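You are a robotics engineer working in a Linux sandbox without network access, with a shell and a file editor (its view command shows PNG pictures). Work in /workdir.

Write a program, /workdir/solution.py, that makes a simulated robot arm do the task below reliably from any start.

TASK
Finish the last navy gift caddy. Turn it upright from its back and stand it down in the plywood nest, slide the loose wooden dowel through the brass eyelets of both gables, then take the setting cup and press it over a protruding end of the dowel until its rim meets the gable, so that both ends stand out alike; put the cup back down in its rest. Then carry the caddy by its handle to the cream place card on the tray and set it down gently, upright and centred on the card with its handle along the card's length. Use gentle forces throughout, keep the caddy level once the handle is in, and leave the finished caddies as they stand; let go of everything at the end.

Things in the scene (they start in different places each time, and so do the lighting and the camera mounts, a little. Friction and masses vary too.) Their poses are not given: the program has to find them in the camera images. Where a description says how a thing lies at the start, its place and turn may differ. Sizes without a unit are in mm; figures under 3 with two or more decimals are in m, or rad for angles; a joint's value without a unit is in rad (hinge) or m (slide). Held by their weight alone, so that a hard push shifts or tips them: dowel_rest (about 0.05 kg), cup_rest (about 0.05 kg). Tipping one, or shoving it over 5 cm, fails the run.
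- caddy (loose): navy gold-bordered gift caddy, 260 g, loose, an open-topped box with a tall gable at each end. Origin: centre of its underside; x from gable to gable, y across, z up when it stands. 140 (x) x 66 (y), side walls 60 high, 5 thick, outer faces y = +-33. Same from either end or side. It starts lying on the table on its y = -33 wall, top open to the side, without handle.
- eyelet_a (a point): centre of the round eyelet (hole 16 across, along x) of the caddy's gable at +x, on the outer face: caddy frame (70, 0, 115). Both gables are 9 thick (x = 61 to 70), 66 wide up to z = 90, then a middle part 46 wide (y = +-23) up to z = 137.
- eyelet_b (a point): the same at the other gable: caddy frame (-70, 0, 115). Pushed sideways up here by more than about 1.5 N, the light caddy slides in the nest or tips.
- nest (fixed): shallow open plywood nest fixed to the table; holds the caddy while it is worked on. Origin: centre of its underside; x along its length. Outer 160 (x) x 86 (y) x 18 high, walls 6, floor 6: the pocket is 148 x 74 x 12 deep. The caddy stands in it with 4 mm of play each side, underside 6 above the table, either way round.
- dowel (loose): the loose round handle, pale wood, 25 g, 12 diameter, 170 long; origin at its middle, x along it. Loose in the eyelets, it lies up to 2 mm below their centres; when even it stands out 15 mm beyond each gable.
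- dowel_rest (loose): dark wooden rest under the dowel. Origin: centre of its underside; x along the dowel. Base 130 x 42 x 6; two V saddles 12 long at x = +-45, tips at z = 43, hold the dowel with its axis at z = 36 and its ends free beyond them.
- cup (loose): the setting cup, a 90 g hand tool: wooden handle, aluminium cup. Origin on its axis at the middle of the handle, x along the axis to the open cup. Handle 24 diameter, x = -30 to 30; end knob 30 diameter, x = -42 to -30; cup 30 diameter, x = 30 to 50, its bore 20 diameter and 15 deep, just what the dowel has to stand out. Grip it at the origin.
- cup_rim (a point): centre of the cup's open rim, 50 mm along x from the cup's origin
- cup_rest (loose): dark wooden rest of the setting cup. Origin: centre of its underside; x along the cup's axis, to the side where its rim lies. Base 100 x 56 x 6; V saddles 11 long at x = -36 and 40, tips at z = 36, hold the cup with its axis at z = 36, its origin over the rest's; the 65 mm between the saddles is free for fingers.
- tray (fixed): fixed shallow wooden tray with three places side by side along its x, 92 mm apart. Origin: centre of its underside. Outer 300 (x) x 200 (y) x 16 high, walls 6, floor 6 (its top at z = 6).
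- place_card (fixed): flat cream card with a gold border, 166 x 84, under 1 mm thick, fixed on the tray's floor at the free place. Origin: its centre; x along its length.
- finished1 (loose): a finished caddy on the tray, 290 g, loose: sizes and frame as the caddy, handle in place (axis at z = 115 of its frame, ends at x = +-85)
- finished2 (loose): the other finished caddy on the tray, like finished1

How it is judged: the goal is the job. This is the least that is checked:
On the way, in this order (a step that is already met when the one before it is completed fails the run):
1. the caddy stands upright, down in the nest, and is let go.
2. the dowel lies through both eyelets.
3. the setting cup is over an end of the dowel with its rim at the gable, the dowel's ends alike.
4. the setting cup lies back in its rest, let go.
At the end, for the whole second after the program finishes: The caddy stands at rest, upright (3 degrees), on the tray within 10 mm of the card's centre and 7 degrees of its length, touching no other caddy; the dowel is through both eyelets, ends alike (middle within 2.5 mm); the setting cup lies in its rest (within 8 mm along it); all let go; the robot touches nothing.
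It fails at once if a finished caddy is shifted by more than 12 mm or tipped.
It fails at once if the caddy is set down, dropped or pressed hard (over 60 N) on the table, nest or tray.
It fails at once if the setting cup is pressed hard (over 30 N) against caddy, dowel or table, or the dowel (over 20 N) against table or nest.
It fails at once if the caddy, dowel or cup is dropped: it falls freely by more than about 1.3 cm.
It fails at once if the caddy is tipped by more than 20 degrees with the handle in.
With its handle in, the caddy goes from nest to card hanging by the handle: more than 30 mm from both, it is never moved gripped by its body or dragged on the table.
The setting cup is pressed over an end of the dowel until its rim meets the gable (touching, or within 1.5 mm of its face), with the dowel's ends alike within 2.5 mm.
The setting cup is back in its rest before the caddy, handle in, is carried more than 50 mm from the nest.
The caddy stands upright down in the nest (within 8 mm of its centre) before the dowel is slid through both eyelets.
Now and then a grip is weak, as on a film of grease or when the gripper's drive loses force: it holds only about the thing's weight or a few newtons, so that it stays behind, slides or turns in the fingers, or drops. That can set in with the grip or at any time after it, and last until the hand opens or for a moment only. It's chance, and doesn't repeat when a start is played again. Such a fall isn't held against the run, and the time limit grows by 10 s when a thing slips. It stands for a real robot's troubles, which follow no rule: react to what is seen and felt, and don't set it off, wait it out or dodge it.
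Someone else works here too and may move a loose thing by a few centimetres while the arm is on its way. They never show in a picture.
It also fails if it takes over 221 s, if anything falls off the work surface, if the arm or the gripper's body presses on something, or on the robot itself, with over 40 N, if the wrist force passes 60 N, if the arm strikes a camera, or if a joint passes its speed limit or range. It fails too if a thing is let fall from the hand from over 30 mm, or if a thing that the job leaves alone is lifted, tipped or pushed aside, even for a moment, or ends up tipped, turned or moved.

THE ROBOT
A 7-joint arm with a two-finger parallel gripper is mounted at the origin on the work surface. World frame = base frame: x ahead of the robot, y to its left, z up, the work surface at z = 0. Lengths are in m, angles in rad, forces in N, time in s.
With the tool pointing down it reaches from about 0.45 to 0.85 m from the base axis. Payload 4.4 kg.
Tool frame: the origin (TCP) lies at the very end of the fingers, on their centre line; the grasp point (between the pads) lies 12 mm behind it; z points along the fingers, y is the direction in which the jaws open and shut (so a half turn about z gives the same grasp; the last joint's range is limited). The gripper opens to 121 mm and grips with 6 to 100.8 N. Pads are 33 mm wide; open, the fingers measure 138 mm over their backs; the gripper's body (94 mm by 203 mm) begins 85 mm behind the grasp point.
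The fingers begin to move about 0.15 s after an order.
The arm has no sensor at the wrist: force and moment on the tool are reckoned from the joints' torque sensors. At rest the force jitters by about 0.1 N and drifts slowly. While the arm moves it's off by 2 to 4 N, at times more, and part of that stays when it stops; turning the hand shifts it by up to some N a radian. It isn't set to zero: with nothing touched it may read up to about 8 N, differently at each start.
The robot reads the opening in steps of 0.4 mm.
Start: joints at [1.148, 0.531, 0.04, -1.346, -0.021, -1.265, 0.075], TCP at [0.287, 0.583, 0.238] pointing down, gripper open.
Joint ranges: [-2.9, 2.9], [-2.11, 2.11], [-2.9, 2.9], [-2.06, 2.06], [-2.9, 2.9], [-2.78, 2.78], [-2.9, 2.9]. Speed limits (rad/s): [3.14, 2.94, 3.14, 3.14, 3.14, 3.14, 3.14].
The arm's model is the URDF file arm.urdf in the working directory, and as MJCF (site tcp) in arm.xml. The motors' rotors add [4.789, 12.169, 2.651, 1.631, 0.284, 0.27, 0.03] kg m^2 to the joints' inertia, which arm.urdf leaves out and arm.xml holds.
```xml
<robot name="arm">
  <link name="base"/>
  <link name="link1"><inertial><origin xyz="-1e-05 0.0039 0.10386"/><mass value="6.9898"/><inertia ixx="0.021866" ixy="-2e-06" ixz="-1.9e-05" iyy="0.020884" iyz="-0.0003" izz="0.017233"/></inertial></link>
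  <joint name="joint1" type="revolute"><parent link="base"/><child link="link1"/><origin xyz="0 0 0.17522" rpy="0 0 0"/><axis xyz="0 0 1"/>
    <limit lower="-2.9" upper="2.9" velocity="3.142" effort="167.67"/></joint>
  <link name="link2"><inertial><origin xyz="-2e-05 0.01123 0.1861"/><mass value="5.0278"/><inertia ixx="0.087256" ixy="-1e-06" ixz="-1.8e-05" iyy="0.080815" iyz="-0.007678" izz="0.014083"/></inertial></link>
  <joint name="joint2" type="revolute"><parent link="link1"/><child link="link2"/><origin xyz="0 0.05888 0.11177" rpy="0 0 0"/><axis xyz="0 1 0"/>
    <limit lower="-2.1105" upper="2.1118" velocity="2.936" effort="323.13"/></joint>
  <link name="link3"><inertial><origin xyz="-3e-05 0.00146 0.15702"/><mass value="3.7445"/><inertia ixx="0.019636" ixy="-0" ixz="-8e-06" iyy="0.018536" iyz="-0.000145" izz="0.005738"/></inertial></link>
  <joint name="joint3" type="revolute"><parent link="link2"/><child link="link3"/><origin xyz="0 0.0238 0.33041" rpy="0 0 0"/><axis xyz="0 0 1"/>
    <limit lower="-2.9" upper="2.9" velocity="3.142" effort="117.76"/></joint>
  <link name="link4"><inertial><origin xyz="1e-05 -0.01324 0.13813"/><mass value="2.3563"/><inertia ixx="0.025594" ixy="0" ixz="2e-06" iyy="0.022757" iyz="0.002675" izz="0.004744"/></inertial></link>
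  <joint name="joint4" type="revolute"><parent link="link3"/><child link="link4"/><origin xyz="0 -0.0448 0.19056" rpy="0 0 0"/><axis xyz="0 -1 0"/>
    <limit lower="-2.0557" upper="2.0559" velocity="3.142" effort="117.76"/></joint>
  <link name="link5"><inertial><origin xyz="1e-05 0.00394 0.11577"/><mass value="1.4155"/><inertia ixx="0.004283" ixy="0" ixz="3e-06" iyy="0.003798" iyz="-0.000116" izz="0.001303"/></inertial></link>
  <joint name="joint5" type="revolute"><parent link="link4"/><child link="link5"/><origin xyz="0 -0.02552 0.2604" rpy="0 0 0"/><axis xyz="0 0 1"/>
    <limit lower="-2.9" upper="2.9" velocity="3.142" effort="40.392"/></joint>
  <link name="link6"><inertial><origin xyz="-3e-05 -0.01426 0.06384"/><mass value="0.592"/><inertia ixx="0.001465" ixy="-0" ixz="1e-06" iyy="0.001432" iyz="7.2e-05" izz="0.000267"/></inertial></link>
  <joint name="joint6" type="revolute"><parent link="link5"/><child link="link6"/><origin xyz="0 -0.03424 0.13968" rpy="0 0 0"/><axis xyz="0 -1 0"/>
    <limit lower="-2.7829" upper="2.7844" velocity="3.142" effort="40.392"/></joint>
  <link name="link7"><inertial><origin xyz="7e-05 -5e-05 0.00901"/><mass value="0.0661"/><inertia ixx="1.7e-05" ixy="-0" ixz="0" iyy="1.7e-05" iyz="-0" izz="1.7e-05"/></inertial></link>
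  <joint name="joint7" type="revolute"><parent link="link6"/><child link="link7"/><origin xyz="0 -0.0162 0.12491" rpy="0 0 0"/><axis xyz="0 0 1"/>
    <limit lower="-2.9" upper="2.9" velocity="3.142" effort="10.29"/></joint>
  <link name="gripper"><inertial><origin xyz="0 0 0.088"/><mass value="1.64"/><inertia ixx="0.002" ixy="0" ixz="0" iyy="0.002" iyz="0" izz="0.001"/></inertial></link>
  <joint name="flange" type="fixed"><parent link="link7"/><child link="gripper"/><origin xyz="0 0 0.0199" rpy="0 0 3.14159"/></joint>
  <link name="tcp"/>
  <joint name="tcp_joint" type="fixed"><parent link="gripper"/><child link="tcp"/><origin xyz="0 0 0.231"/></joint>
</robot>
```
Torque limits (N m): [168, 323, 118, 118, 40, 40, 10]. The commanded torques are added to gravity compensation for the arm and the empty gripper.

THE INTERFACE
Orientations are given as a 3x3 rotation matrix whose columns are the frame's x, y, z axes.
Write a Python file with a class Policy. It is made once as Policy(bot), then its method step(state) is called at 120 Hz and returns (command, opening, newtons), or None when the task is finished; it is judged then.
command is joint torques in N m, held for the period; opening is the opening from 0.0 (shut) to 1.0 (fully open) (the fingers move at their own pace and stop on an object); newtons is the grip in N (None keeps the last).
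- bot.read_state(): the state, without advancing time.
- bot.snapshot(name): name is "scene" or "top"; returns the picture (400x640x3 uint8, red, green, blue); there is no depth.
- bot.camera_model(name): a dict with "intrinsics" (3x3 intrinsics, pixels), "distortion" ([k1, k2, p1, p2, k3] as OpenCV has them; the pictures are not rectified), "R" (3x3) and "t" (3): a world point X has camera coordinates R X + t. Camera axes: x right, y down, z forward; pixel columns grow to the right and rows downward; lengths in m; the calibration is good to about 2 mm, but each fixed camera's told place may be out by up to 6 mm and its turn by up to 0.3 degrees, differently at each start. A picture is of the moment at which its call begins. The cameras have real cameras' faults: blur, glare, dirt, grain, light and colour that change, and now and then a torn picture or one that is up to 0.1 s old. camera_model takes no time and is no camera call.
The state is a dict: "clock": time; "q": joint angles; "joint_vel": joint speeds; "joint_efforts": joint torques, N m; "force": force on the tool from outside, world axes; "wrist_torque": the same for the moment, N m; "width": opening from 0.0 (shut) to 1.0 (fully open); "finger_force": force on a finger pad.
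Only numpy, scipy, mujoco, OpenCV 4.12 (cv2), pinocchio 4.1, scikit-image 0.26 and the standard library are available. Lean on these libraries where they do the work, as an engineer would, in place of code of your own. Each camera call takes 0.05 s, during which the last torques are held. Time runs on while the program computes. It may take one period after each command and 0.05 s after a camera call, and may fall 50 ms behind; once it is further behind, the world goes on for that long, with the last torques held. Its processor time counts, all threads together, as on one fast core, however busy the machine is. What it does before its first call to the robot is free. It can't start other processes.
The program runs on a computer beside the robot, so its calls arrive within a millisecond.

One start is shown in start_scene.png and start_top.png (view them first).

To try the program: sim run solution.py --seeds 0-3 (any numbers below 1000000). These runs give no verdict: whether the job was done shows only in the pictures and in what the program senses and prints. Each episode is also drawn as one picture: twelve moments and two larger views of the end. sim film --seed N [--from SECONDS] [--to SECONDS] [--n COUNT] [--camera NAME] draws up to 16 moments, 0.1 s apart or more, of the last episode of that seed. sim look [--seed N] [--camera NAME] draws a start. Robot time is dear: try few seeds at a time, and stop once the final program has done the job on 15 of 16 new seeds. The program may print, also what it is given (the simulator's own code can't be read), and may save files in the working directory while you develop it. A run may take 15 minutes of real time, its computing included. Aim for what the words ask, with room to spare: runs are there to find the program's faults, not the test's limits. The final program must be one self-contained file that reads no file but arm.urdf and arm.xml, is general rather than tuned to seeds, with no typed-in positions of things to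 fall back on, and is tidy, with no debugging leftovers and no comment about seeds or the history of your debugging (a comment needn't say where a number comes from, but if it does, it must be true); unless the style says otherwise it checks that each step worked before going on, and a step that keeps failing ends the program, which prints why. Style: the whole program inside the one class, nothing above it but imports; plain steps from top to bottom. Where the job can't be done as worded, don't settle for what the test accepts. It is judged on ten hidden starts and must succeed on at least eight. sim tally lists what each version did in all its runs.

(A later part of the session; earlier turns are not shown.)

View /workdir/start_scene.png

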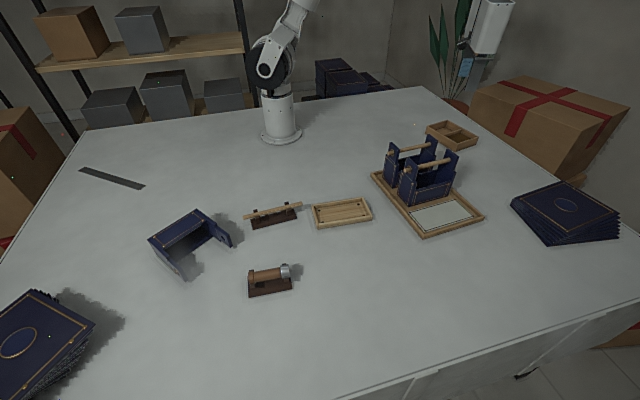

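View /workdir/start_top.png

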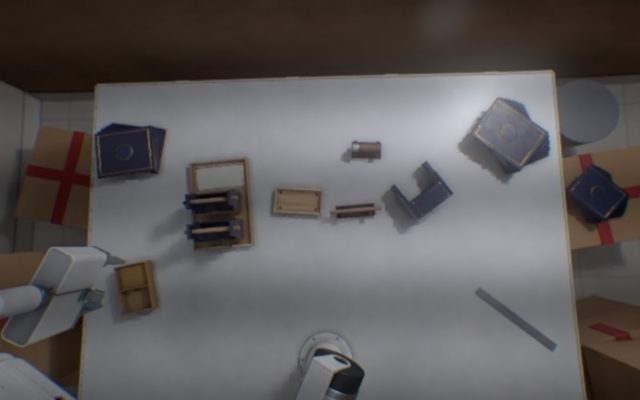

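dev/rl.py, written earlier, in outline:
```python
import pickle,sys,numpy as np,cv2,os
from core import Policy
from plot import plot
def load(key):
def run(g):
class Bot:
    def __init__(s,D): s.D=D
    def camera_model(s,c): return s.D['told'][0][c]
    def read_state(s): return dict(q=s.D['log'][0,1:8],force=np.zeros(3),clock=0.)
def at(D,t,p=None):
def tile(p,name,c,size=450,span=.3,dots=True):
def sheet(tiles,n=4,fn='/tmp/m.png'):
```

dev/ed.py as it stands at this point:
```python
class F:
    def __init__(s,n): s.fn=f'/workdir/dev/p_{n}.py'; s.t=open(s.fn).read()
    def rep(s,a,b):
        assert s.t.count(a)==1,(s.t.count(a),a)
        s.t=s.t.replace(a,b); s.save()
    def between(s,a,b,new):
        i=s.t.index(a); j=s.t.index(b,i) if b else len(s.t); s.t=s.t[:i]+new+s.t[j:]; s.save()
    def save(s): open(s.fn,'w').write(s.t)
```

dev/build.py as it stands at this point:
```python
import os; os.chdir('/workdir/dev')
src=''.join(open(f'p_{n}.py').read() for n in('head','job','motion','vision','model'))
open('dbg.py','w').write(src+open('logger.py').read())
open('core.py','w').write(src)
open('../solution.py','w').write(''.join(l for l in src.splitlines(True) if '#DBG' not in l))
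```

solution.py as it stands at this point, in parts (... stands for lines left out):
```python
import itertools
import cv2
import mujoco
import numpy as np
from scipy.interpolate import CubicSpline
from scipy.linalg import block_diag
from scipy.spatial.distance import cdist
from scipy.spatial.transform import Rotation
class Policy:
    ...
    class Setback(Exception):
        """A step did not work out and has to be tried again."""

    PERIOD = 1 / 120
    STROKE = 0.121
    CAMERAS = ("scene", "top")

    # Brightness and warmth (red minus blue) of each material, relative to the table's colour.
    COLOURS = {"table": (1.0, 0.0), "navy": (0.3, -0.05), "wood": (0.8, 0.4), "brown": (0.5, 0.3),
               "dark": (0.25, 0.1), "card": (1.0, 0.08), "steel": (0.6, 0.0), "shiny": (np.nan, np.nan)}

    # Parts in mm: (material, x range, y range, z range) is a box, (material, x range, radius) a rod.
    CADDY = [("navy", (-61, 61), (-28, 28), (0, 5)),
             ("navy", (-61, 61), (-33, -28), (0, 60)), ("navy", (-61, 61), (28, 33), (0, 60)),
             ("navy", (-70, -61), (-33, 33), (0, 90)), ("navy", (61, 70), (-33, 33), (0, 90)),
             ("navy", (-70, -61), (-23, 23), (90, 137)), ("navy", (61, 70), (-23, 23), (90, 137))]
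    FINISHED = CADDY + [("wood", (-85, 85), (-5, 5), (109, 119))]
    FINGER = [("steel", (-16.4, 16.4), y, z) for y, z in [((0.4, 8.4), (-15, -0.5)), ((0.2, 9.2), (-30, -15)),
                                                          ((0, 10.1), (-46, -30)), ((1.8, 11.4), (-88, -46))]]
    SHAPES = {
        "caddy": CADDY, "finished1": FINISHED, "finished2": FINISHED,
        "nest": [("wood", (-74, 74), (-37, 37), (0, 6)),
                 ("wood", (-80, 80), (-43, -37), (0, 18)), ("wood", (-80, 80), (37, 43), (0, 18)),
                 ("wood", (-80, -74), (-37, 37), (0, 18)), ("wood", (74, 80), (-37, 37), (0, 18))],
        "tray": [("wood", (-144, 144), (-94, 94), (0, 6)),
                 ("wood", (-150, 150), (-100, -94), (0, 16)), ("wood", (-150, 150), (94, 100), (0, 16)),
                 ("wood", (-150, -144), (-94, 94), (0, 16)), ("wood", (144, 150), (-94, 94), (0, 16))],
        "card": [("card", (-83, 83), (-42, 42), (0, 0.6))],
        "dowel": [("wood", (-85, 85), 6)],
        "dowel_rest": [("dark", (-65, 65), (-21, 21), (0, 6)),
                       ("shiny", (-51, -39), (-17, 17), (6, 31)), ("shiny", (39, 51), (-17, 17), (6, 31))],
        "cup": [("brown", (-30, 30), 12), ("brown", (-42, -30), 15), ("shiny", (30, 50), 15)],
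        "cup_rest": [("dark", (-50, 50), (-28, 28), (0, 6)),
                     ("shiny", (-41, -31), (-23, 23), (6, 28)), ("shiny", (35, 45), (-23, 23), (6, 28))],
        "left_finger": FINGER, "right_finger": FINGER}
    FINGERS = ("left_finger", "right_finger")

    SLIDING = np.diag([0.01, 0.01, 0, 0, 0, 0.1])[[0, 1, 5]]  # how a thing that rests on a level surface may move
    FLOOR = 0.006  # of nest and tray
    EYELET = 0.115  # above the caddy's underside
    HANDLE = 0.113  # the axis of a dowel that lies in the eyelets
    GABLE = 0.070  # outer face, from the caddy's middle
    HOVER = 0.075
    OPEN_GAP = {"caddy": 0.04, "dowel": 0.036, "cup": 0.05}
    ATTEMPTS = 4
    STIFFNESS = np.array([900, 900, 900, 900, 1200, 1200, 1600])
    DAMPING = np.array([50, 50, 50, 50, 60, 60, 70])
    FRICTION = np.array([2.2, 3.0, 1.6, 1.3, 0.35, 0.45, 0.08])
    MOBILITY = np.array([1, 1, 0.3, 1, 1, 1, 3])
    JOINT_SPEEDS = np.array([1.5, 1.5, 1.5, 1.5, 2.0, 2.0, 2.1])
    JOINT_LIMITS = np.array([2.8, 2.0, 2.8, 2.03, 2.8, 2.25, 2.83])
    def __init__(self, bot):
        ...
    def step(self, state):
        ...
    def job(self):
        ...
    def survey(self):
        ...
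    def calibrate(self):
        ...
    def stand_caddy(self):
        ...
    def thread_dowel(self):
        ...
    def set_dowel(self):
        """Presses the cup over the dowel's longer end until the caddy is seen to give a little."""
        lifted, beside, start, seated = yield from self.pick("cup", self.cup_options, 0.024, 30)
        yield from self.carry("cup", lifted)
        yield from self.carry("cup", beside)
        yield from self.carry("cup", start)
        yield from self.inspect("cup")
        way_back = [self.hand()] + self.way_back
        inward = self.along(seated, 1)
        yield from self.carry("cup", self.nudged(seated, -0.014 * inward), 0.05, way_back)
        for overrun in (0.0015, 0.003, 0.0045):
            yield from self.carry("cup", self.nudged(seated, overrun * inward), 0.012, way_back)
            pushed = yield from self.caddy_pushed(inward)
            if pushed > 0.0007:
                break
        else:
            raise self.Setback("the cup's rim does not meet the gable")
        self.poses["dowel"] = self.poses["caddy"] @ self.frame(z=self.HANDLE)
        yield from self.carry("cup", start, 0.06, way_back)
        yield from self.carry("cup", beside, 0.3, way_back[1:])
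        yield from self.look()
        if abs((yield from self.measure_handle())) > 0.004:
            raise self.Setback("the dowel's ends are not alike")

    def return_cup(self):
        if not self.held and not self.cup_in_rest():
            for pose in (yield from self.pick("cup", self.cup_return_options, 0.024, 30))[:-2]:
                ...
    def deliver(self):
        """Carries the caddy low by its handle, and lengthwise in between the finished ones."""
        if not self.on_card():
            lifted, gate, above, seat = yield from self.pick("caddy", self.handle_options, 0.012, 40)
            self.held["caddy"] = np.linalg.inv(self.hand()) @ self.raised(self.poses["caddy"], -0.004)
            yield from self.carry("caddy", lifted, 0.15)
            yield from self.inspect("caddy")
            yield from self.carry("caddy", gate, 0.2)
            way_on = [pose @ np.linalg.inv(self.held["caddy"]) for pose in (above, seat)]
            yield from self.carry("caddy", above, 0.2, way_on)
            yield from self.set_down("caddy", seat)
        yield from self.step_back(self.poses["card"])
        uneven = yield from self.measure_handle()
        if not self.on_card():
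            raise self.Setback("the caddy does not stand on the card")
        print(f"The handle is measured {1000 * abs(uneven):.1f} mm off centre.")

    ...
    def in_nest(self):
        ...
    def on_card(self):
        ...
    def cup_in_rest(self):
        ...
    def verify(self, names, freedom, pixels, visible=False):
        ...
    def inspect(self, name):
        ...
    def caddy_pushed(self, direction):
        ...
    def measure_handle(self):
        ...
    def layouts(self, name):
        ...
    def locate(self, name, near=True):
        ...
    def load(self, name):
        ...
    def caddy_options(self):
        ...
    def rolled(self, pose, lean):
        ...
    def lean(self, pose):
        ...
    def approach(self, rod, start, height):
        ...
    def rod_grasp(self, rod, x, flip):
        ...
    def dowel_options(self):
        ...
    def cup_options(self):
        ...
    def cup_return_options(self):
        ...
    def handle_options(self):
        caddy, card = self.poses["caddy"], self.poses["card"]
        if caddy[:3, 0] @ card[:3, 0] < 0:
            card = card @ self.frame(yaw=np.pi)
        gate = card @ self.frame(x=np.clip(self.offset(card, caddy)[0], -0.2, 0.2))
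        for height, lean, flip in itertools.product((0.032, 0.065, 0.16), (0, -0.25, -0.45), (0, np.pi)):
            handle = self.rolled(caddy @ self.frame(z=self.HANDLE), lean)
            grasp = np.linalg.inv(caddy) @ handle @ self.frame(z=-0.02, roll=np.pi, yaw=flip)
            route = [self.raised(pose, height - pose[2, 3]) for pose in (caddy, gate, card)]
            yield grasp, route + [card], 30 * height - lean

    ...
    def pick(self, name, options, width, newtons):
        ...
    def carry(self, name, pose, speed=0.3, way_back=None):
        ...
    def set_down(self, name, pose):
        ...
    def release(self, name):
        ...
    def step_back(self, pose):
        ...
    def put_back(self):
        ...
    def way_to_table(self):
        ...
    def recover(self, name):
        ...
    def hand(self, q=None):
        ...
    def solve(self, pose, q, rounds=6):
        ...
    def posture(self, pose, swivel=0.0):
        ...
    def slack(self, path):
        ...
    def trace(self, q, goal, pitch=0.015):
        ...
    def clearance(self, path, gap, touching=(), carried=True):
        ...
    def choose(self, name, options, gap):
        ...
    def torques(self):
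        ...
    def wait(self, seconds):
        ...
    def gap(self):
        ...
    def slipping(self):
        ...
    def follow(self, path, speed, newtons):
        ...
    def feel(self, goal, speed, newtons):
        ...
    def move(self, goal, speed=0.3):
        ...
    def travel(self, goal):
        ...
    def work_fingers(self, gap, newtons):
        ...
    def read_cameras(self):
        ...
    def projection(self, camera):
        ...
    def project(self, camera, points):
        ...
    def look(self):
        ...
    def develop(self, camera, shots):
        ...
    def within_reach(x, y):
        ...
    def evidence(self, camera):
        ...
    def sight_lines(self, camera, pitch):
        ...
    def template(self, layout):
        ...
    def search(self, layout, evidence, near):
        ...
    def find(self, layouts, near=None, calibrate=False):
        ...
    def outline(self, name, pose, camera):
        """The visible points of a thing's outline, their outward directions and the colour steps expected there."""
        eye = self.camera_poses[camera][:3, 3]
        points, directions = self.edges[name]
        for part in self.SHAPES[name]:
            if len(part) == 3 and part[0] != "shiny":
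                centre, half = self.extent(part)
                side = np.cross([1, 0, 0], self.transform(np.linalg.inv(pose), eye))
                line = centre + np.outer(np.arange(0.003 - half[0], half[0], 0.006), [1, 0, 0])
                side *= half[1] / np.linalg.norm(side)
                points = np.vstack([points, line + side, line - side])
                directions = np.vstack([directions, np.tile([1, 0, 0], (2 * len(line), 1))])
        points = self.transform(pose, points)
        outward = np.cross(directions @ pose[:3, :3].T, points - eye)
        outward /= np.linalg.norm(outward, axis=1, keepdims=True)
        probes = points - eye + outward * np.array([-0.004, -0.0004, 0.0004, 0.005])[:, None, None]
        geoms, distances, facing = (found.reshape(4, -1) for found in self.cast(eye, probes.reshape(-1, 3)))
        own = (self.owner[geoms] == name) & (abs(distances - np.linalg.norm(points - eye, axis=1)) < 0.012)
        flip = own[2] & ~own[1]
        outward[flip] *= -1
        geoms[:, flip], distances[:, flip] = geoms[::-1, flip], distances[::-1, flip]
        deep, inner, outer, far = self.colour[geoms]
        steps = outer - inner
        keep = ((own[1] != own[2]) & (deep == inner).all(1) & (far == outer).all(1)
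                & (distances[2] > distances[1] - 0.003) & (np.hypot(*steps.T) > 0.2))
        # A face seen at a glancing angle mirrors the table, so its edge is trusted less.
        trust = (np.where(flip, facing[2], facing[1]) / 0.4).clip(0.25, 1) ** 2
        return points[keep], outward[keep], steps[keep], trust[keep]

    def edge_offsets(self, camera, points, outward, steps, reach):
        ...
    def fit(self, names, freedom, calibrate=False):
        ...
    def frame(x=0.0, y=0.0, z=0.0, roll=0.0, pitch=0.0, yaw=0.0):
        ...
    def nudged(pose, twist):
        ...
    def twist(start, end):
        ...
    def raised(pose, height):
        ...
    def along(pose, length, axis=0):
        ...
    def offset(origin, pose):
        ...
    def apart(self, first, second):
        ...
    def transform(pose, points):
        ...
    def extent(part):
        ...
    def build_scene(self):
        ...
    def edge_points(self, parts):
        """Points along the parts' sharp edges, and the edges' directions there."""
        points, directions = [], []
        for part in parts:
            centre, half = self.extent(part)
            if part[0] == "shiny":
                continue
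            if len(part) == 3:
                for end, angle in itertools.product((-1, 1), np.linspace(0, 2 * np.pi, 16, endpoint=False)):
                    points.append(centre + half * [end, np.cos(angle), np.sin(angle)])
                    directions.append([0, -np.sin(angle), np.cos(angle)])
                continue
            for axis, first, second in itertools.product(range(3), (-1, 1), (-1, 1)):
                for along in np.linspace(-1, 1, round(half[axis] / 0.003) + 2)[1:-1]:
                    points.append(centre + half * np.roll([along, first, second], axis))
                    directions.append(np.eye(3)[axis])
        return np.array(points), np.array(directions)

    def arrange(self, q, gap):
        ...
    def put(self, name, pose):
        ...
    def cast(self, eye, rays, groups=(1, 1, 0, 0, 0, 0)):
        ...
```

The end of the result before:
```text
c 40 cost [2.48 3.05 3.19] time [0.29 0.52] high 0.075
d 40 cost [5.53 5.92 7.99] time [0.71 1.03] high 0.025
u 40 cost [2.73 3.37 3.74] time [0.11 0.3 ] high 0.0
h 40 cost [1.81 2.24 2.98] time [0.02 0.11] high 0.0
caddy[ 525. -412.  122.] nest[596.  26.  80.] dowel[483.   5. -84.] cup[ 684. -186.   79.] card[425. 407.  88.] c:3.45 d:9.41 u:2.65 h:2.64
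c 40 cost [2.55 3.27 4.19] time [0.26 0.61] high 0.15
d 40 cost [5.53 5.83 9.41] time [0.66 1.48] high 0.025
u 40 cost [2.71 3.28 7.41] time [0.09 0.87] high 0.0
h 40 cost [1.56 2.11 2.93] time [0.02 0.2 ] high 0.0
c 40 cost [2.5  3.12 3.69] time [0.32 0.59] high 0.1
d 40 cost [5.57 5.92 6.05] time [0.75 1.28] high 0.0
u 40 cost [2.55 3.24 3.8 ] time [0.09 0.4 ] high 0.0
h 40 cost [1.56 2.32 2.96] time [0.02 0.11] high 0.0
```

```bash
cd /workdir/dev; cat > th.py <<'E'
from rl import *
LOG=[]; Policy.note=lambda s,*a:LOG.append(a)
keys='524385 199475 538986 902201 502723'.split()
DS={k:load(k) for k in keys}
def variant(rod,metal):
    Policy.COLOURS['rod']=rod; Policy.COLOURS['metal']=metal
    Policy.SHAPES['dowel']=[('rod',(-85,85),6)]; Policy.SHAPES['cup'][2]=('metal',(30,50),15)
for rod,metal in (((.8,.4),(np.nan,np.nan)),((.6,.35),(.7,0)),((.4,.3),(.7,0))):
    variant(rod,metal); print(rod,metal)
    for k,D in DS.items():
        p=None; o=[]; c=[]
        ts=[float(n.split()[0]) for n in D['note'] if ' handle ' in n]; t0=ts[0]
        tset=[float(n.split()[0]) for n in D['note'] if 'DONE set' in n]+[999]
        for v in D['view']:
            if v['t']<t0-.5: continue
            p=at(D,v['t'],p)
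            if 'cup' in p.held:
                run(p.fit(['cup'],np.diag([.002]*3+[.03]*3))); c.append(f'{LOG[-1][3]:.2f}/{LOG[-1][4]:.1f}/{LOG[-1][5]}'); p.held=dict(v['held'])
            if 'caddy' in p.held or 'dowel' in p.held: continue
            if 'cup' in p.held and v['t']<tset[0]-.5 and v['t']>tset[0]-4: continue
            x=9e-3*np.sign(p.offset(p.poses['caddy'],p.poses['dowel'])[0]) if v['t']<tset[0]-4 else 0
            s=np.sign(p.poses['caddy'][1,0]); r=[]
            for e in (-.003,.003):
                p.poses=dict(v['poses']); p.poses['dowel']=p.poses['caddy']@p.frame(x=x+e,z=.113)
                try: r.append((run(p.measure_handle())-x)*1e3*s)
                except Exception: r.append(np.nan)
            o.append(f"{'*' if x==0 else ''}{r[0]:.1f}|{r[1]:.1f}")
        print(' ',k,*o,'   CUP',*c)
E
OMP_NUM_THREADS=1 python th.py
```

```text
(0.8, 0.4) (nan, nan)
  524385 0.4|0.2 -0.0|-0.2 0.2|0.0 3.0|-3.0 0.1|-0.1 *3.0|-3.0 *0.2|0.2 *3.0|0.1 *0.7|-0.1 *3.0|-3.0    CUP nan/nan/6 nan/nan/2 nan/nan/1 nan/nan/2 nan/nan/2 nan/nan/6
  199475 1.7|1.6 1.0|1.0 1.0|0.9 3.0|-3.0 0.5|0.4 *1.0|0.9 *1.2|1.0 *1.2|1.1 *1.4|0.9 *2.0|1.4    CUP nan/nan/7 nan/nan/2 nan/nan/2 nan/nan/2 nan/nan/2 nan/nan/7
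  538986 -2.4|-2.5 -2.4|-2.8 -2.1|-2.5 3.0|-3.0 3.0|-3.0    CUP nan/nan/7 nan/nan/1 nan/nan/1
  902201 2.5|0.4 0.4|0.2 0.6|0.4 3.0|-3.0 3.0|-3.0    CUP nan/nan/5 nan/nan/0 nan/nan/0
  502723 1.2|0.9 0.7|0.5 0.8|0.6 3.0|-3.0 0.5|0.3 0.5|0.3    CUP nan/nan/7 nan/nan/6 nan/nan/3 nan/nan/3
(0.6, 0.35) (0.7, 0)
  524385 0.4|0.2 0.0|-0.2 0.2|0.1 3.0|-3.0 -0.0|-0.2 *3.0|-3.0 *0.4|0.4 *0.3|0.2 *1.7|1.7 *3.0|-3.0    CUP nan/nan/13 nan/nan/7 nan/nan/8 nan/nan/3 nan/nan/6 nan/nan/13
  199475 1.6|1.5 1.2|1.1 1.2|1.1 3.0|-3.0 0.1|0.0 *0.4|-1.5 *1.7|-0.3 *1.7|1.0 *2.1|1.4 *2.2|1.6    CUP 0.99/0.0/18 nan/nan/4 nan/nan/9 nan/nan/2 nan/nan/4 1.00/0.1/18
  538986 -2.3|-2.4 -2.5|-2.7 -2.3|-2.8 3.0|-3.0 3.0|-3.0    CUP 1.00/0.4/17 nan/nan/2 nan/nan/2
  902201 0.6|0.4 0.2|0.0 0.4|0.2 3.0|-3.0 3.0|-3.0    CUP nan/nan/9 nan/nan/9 nan/nan/9
  502723 1.4|1.2 0.6|0.4 0.6|0.4 3.0|-3.0 0.6|0.4 0.6|0.4    CUP 1.00/0.3/16 nan/nan/6 nan/nan/7 nan/nan/7
(0.4, 0.3) (0.7, 0)
  524385 0.5|0.3 0.1|-0.1 0.3|0.1 3.0|-3.0 0.0|-0.2 *1.1|-4.4 *0.6|0.4 *0.3|0.2 *2.2|1.9 *3.0|-3.0    CUP nan/nan/13 nan/nan/7 nan/nan/8 nan/nan/3 nan/nan/6 nan/nan/13
  199475 1.7|1.5 1.4|1.2 1.3|1.2 3.0|-3.0 0.0|-0.1 *-0.7|-1.6 *1.8|-2.4 *1.7|-2.2 *2.5|1.7 *2.5|2.0    CUP 0.99/0.0/18 nan/nan/4 nan/nan/9 nan/nan/2 nan/nan/4 1.00/0.1/18
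  538986 -2.0|-2.2 -2.0|-2.2 -1.8|-2.0 3.0|-3.0 3.0|-3.0    CUP 1.00/0.4/17 nan/nan/2 nan/nan/2
  902201 0.6|0.4 0.0|-0.1 0.2|0.1 3.0|-3.0 3.0|-3.0    CUP nan/nan/9 nan/nan/9 nan/nan/9
  502723 1.6|1.4 0.8|0.6 0.8|0.5 3.0|-3.0 0.7|0.4 0.7|0.4    CUP 1.00/0.3/16 nan/nan/6 nan/nan/7 nan/nan/7
```

```bash
cd /workdir/dev; python - <<'E'
from ed import F
h=F('head')
h.rep('("shiny", (30, 50), 15)','("steel", (30, 50), 15)')
h.t=h.t.replace('"shiny"','"vague"'); h.save()
h.rep("relative to the table's colour.","relative to the table's colour.\n    # Parts whose shape or colour is only vaguely known block the view, but their edges are not used.")
m=F('model'); m.t=m.t.replace('"shiny"','"vague"'); m.save()
v=F('vision')
v.rep('''if len(part) == 3 and part[0] != "shiny":''','''if len(part) == 3:''')
v.rep("np.arange(0.003 - half[0], half[0], 0.006)","np.arange(0.002 - half[0], half[0], 0.004)")
v.rep('''        # A face seen at a glancing angle mirrors the table, so its edge is trusted less.
        trust = (np.where(flip, facing[2], facing[1]) / 0.4).clip(0.25, 1) ** 2
''','''        # A navy face seen at a glancing angle shines like the table, so its edge is trusted less.
        trust = (np.where(flip, facing[2], facing[1]) / 0.4).clip(0.25, 1) ** 2
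        trust[(inner != self.COLOURS["navy"]).any(1)] = 1
''')
v.t+='''
    def dowel_offset(self):
        """How far the threaded dowel's middle is off the caddy's, from how far its ends show; nan if neither does."""
        xs = np.arange(-0.105, 0.1051, 0.0005)
        points = self.transform(self.poses["caddy"], np.c_[xs, 0 * xs, 0 * xs + self.HANDLE])
        self.arrange(self.view["q"], self.view["gap"])
        self.put("dowel", self.frame(z=-1))
        mujoco.mj_kinematics(self.scene, self.scene_data)
        votes = np.zeros(len(xs))
        for camera, weight in zip(self.CAMERAS, (1, 0.4)):
            eye = self.camera_poses[camera][:3, 3]
            geoms, distances, _ = self.cast(eye, points - eye)
            clear = (distances > np.linalg.norm(points - eye, axis=1)) & (self.colour[geoms, 1] < 0.09)
            pixels = self.project(camera, points)[None].astype(np.float32)
            warmth = cv2.remap(self.view[camera]["image"], pixels, None, cv2.INTER_LINEAR)[0, :, 1]
            middle = clear & (abs(xs) < 0.055)
            if middle.sum() > 20:
                wood = max(0.1, np.median(warmth[middle]))
                votes += weight * (clear & (abs(xs) > self.GABLE + 0.003)) * (warmth / wood - 0.4).clip(-0.4, 0.4)
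        offsets = xs[abs(xs) < 0.02]
        scores = (abs(xs - offsets[:, None]) < 0.0851) @ votes
        likely = offsets[scores > scores.max() - 0.3]
        self.note("ends", likely.min() * 1e3, likely.max() * 1e3) #DBG
        return likely.mean() if np.ptp(likely) < 0.008 else np.nan
'''
v.save()
E
python build.py
cat > th.py <<'E'
from rl import *
LOG=[]; Policy.note=lambda s,*a:LOG.append(a)
keys='524385 199475 538986 902201 502723'.split()
for k in keys:
        D=load(k); p=None; o=[]; c=[]
        ts=[float(n.split()[0]) for n in D['note'] if ' handle ' in n]; t0=ts[0]
        tset=[float(n.split()[0]) for n in D['note'] if 'DONE set' in n]+[999]
        for v in D['view']:
            if v['t']<t0-.5: continue
            p=at(D,v['t'],p)
            if 'cup' in p.held:
                run(p.fit(['cup'],np.diag([.002]*3+[.03]*3))); c.append(f'{LOG[-1][3]:.2f}/{LOG[-1][4]:.1f}/{LOG[-1][5]}'); p.held=dict(v['held'])
            if 'caddy' in p.held or 'dowel' in p.held: continue
            x=9e-3*np.sign(p.offset(p.poses['caddy'],p.poses['dowel'])[0]) if v['t']<tset[0]-4 else 0
            s=np.sign(p.poses['caddy'][1,0]); p.poses['dowel']=p.poses['caddy']@p.frame(x=x,z=.113); run(p.fit(['caddy','dowel'],p.SLIDING))
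            r=(p.dowel_offset()-x)*1e3*s
            o.append(f"{'*' if x==0 else ''}{r:.1f}({LOG[-1][2]-LOG[-1][1]:.0f})")
        print(' ',k,*o,'   CUP',*c)
for k in keys+'161582 967969 361964 601204 649311'.split():
    D=load(k); p=at(D,12); v=D['view'][0]; P=dict(p.poses); C=dict(p.camera_poses); p=at(D,0,p); p.camera_poses=C; o=[]
    for n in('finished1','finished2'):
        p.poses=dict(P); p.poses['caddy']=p.poses.pop(n); o.append(f'{p.dowel_offset()*1e3*np.sign(p.poses["caddy"][1,0]):.1f}({LOG[-1][2]-LOG[-1][1]:.0f})')
    print(k,*o,end=' | ')
E
OMP_NUM_THREADS=1 python th.py
```

```text
  524385 -3.0(2) -1.5(2) -1.8(3) nan(31) -1.8(2) *8.7(4) *9.5(4) *-0.5(3) *-0.5(3) *-3.3(2) *20.0(0)    CUP 0.84/0.5/25 1.00/0.4/37 1.00/0.4/46 0.94/0.4/33 1.00/0.4/38 0.77/0.4/26
  199475 -1.8(2) -1.8(2) -1.8(2) nan(9) -0.0(3) *nan(40) *nan(17) *-3.5(3) *-3.5(3) *-2.0(2) *-3.3(3)    CUP 0.95/0.1/42 1.00/0.1/46 0.98/0.2/46 0.89/0.1/38 1.00/0.1/46 1.00/0.1/36
  538986 -5.5(6) nan(8) nan(8) nan(11) nan(11)    CUP 1.00/0.4/34 0.96/0.5/26 0.96/0.5/25
  902201 -0.5(2) -1.3(3) -1.0(2) nan(14) nan(14)    CUP 1.00/0.3/23 1.00/0.3/18 1.00/0.3/17
  502723 -2.5(2) 1.0(3) 1.2(3) nan(8) -1.0(3) -1.0(3)    CUP 1.00/0.4/46 nan/nan/10 0.68/0.3/22 0.68/0.3/22
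524385 nan(10) -4.5(2) | 199475 -5.3(2) -4.8(2) | 538986 -7.0(2) -15.7(3) | 902201 -3.0(3) -2.5(3) | 502723 -1.5(3) -3.2(3) | 161582 -2.0(2) -3.0(2) | 967969 -2.8(4) -5.8(3) | 361964 nan(10) -4.2(4) | 601204 -5.3(3) -4.8(3) | 649311 -6.0(2) -6.8(2) |
```

```bash
cd /workdir/dev; python - <<'E'
from ed import F
v=F('vision'); v.between("\n    def dowel_offset",None,"")
j=F('job')
j.rep('''            raise self.Setback("the dowel's ends are not alike")

    def return''','''            raise self.Setback("the dowel's ends are not alike")
        self.poses["dowel"] = self.poses["caddy"] @ self.frame(z=self.HANDLE)  # the cup gauges finer than the cameras

    def return''')
j.between('        if not self.on_card():\n            lifted','            yield from self.carry("caddy", lifted, 0.15)','''        uneven = self.offset(self.poses["caddy"], self.poses["dowel"])[0]
        if not self.on_card() or abs(uneven) > 0.003:
            lifted, gate, above, seat = yield from self.pick("caddy", self.handle_options, 0.012, 40)
            if abs(uneven) > 0.003:  # a fall has shifted the handle
                yield from self.move(self.raised(self.hand(), 0.002))
                yield from self.move(self.nudged(self.hand(), self.along(self.poses["caddy"], -uneven)), 0.02)
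                yield from self.move(self.raised(self.hand(), -0.002))
            self.held["caddy"] = np.linalg.inv(self.hand()) @ self.raised(self.poses["caddy"], -0.004)
''')
j.between('        uneven = yield from self.measure_handle()','    # -----','''        if abs((yield from self.measure_handle())) > 0.004:
            raise self.Setback("the dowel's ends are not alike")
        if not self.on_card():
            raise self.Setback("the caddy does not stand on the card")

''')
j.rep("handle = self.rolled(caddy @ self.frame(z=self.HANDLE), lean)",'handle = self.rolled(caddy @ self.frame(x=self.offset(caddy, self.poses["dowel"])[0], z=self.HANDLE), lean)')
E
python build.py; cd ..; time sim run dev/dbg.py --seeds 2-9 | grep -v drawn
```

```text
seed 2: ran (95.37 s, 0.18 s of it while the program computed)
  peaks (forces smoothed over 0.04 s; joint_speed as a share of its limit): {'wrist_N': 8.27, 'joint_speed': 0.66}; upsets: ['caddy was moved 19 mm at 14.9 s']
  printed:
    KEY 538986
    94.1 s: the finished caddy stands on the card.
seed 3: ran (89.68 s, 0.05 s of it while the program computed)
  peaks (forces smoothed over 0.04 s; joint_speed as a share of its limit): {'wrist_N': 7.42, 'joint_speed': 0.66}; upsets: ['caddy was moved 25 mm at 13.9 s']
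  printed:
    KEY 161582
    88.4 s: the finished caddy stands on the card.
seed 4: ran (100.65 s, 0.05 s of it while the program computed)
  peaks (forces smoothed over 0.04 s; joint_speed as a share of its limit): {'wrist_N': 9.31, 'joint_speed': 0.66}
  printed:
    KEY 967969
    39.6 s: trying to slide the dowel through the eyelets, but the dowel has moved in the fingers.
    99.3 s: the finished caddy stands on the card.
seed 5: ran (86.37 s, 0.05 s of it while the program computed)
  peaks (forces smoothed over 0.04 s; joint_speed as a share of its limit): {'wrist_N': 8.55, 'joint_speed': 0.66}
  printed:
    KEY 902201
    85.1 s: the finished caddy stands on the card.
seed 6: ran (86.85 s, 0.05 s of it while the program computed)
  peaks (forces smoothed over 0.04 s; joint_speed as a share of its limit): {'wrist_N': 9.79, 'joint_speed': 0.65}
  printed:
    KEY 361964
    85.5 s: the finished caddy stands on the card.
seed 7: ran (84.69 s, 0.05 s of it while the program computed)
  peaks (forces smoothed over 0.04 s; joint_speed as a share of its limit): {'wrist_N': 8.34, 'joint_speed': 0.66}
  printed:
    KEY 601204
    83.4 s: the finished caddy stands on the card.
seed 8: ran (91.82 s, 0.05 s of it while the program computed)
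  peaks (forces smoothed over 0.04 s; joint_speed as a share of its limit): {'wrist_N': 6.88, 'joint_speed': 0.66}; upsets: ['caddy was moved 16 mm at 15.0 s']
  printed:
    KEY 502723
    90.5 s: the finished caddy stands on the card.
seed 9: ran (133.51 s, 0.05 s of it while the program computed)
  peaks (forces smoothed over 0.04 s; joint_speed as a share of its limit): {'wrist_N': 10.25, 'joint_speed': 0.66}; upsets: ['caddy was moved 22 mm at 14.3 s']
  printed:
    KEY 649311
    44.1 s: trying to slide the dowel through the eyelets, but the dowel slipped in the fingers.
    60.0 s: trying to slide the dowel through the eyelets, but the dowel slipped in the fingers.
    110.8 s: trying to carry the caddy to the card, but the caddy slipped in the fingers.
    132.2 s: the finished caddy stands on the card.
8 run

real	6m4.552s
user	0m0.027s
sys	0m0.019s
```

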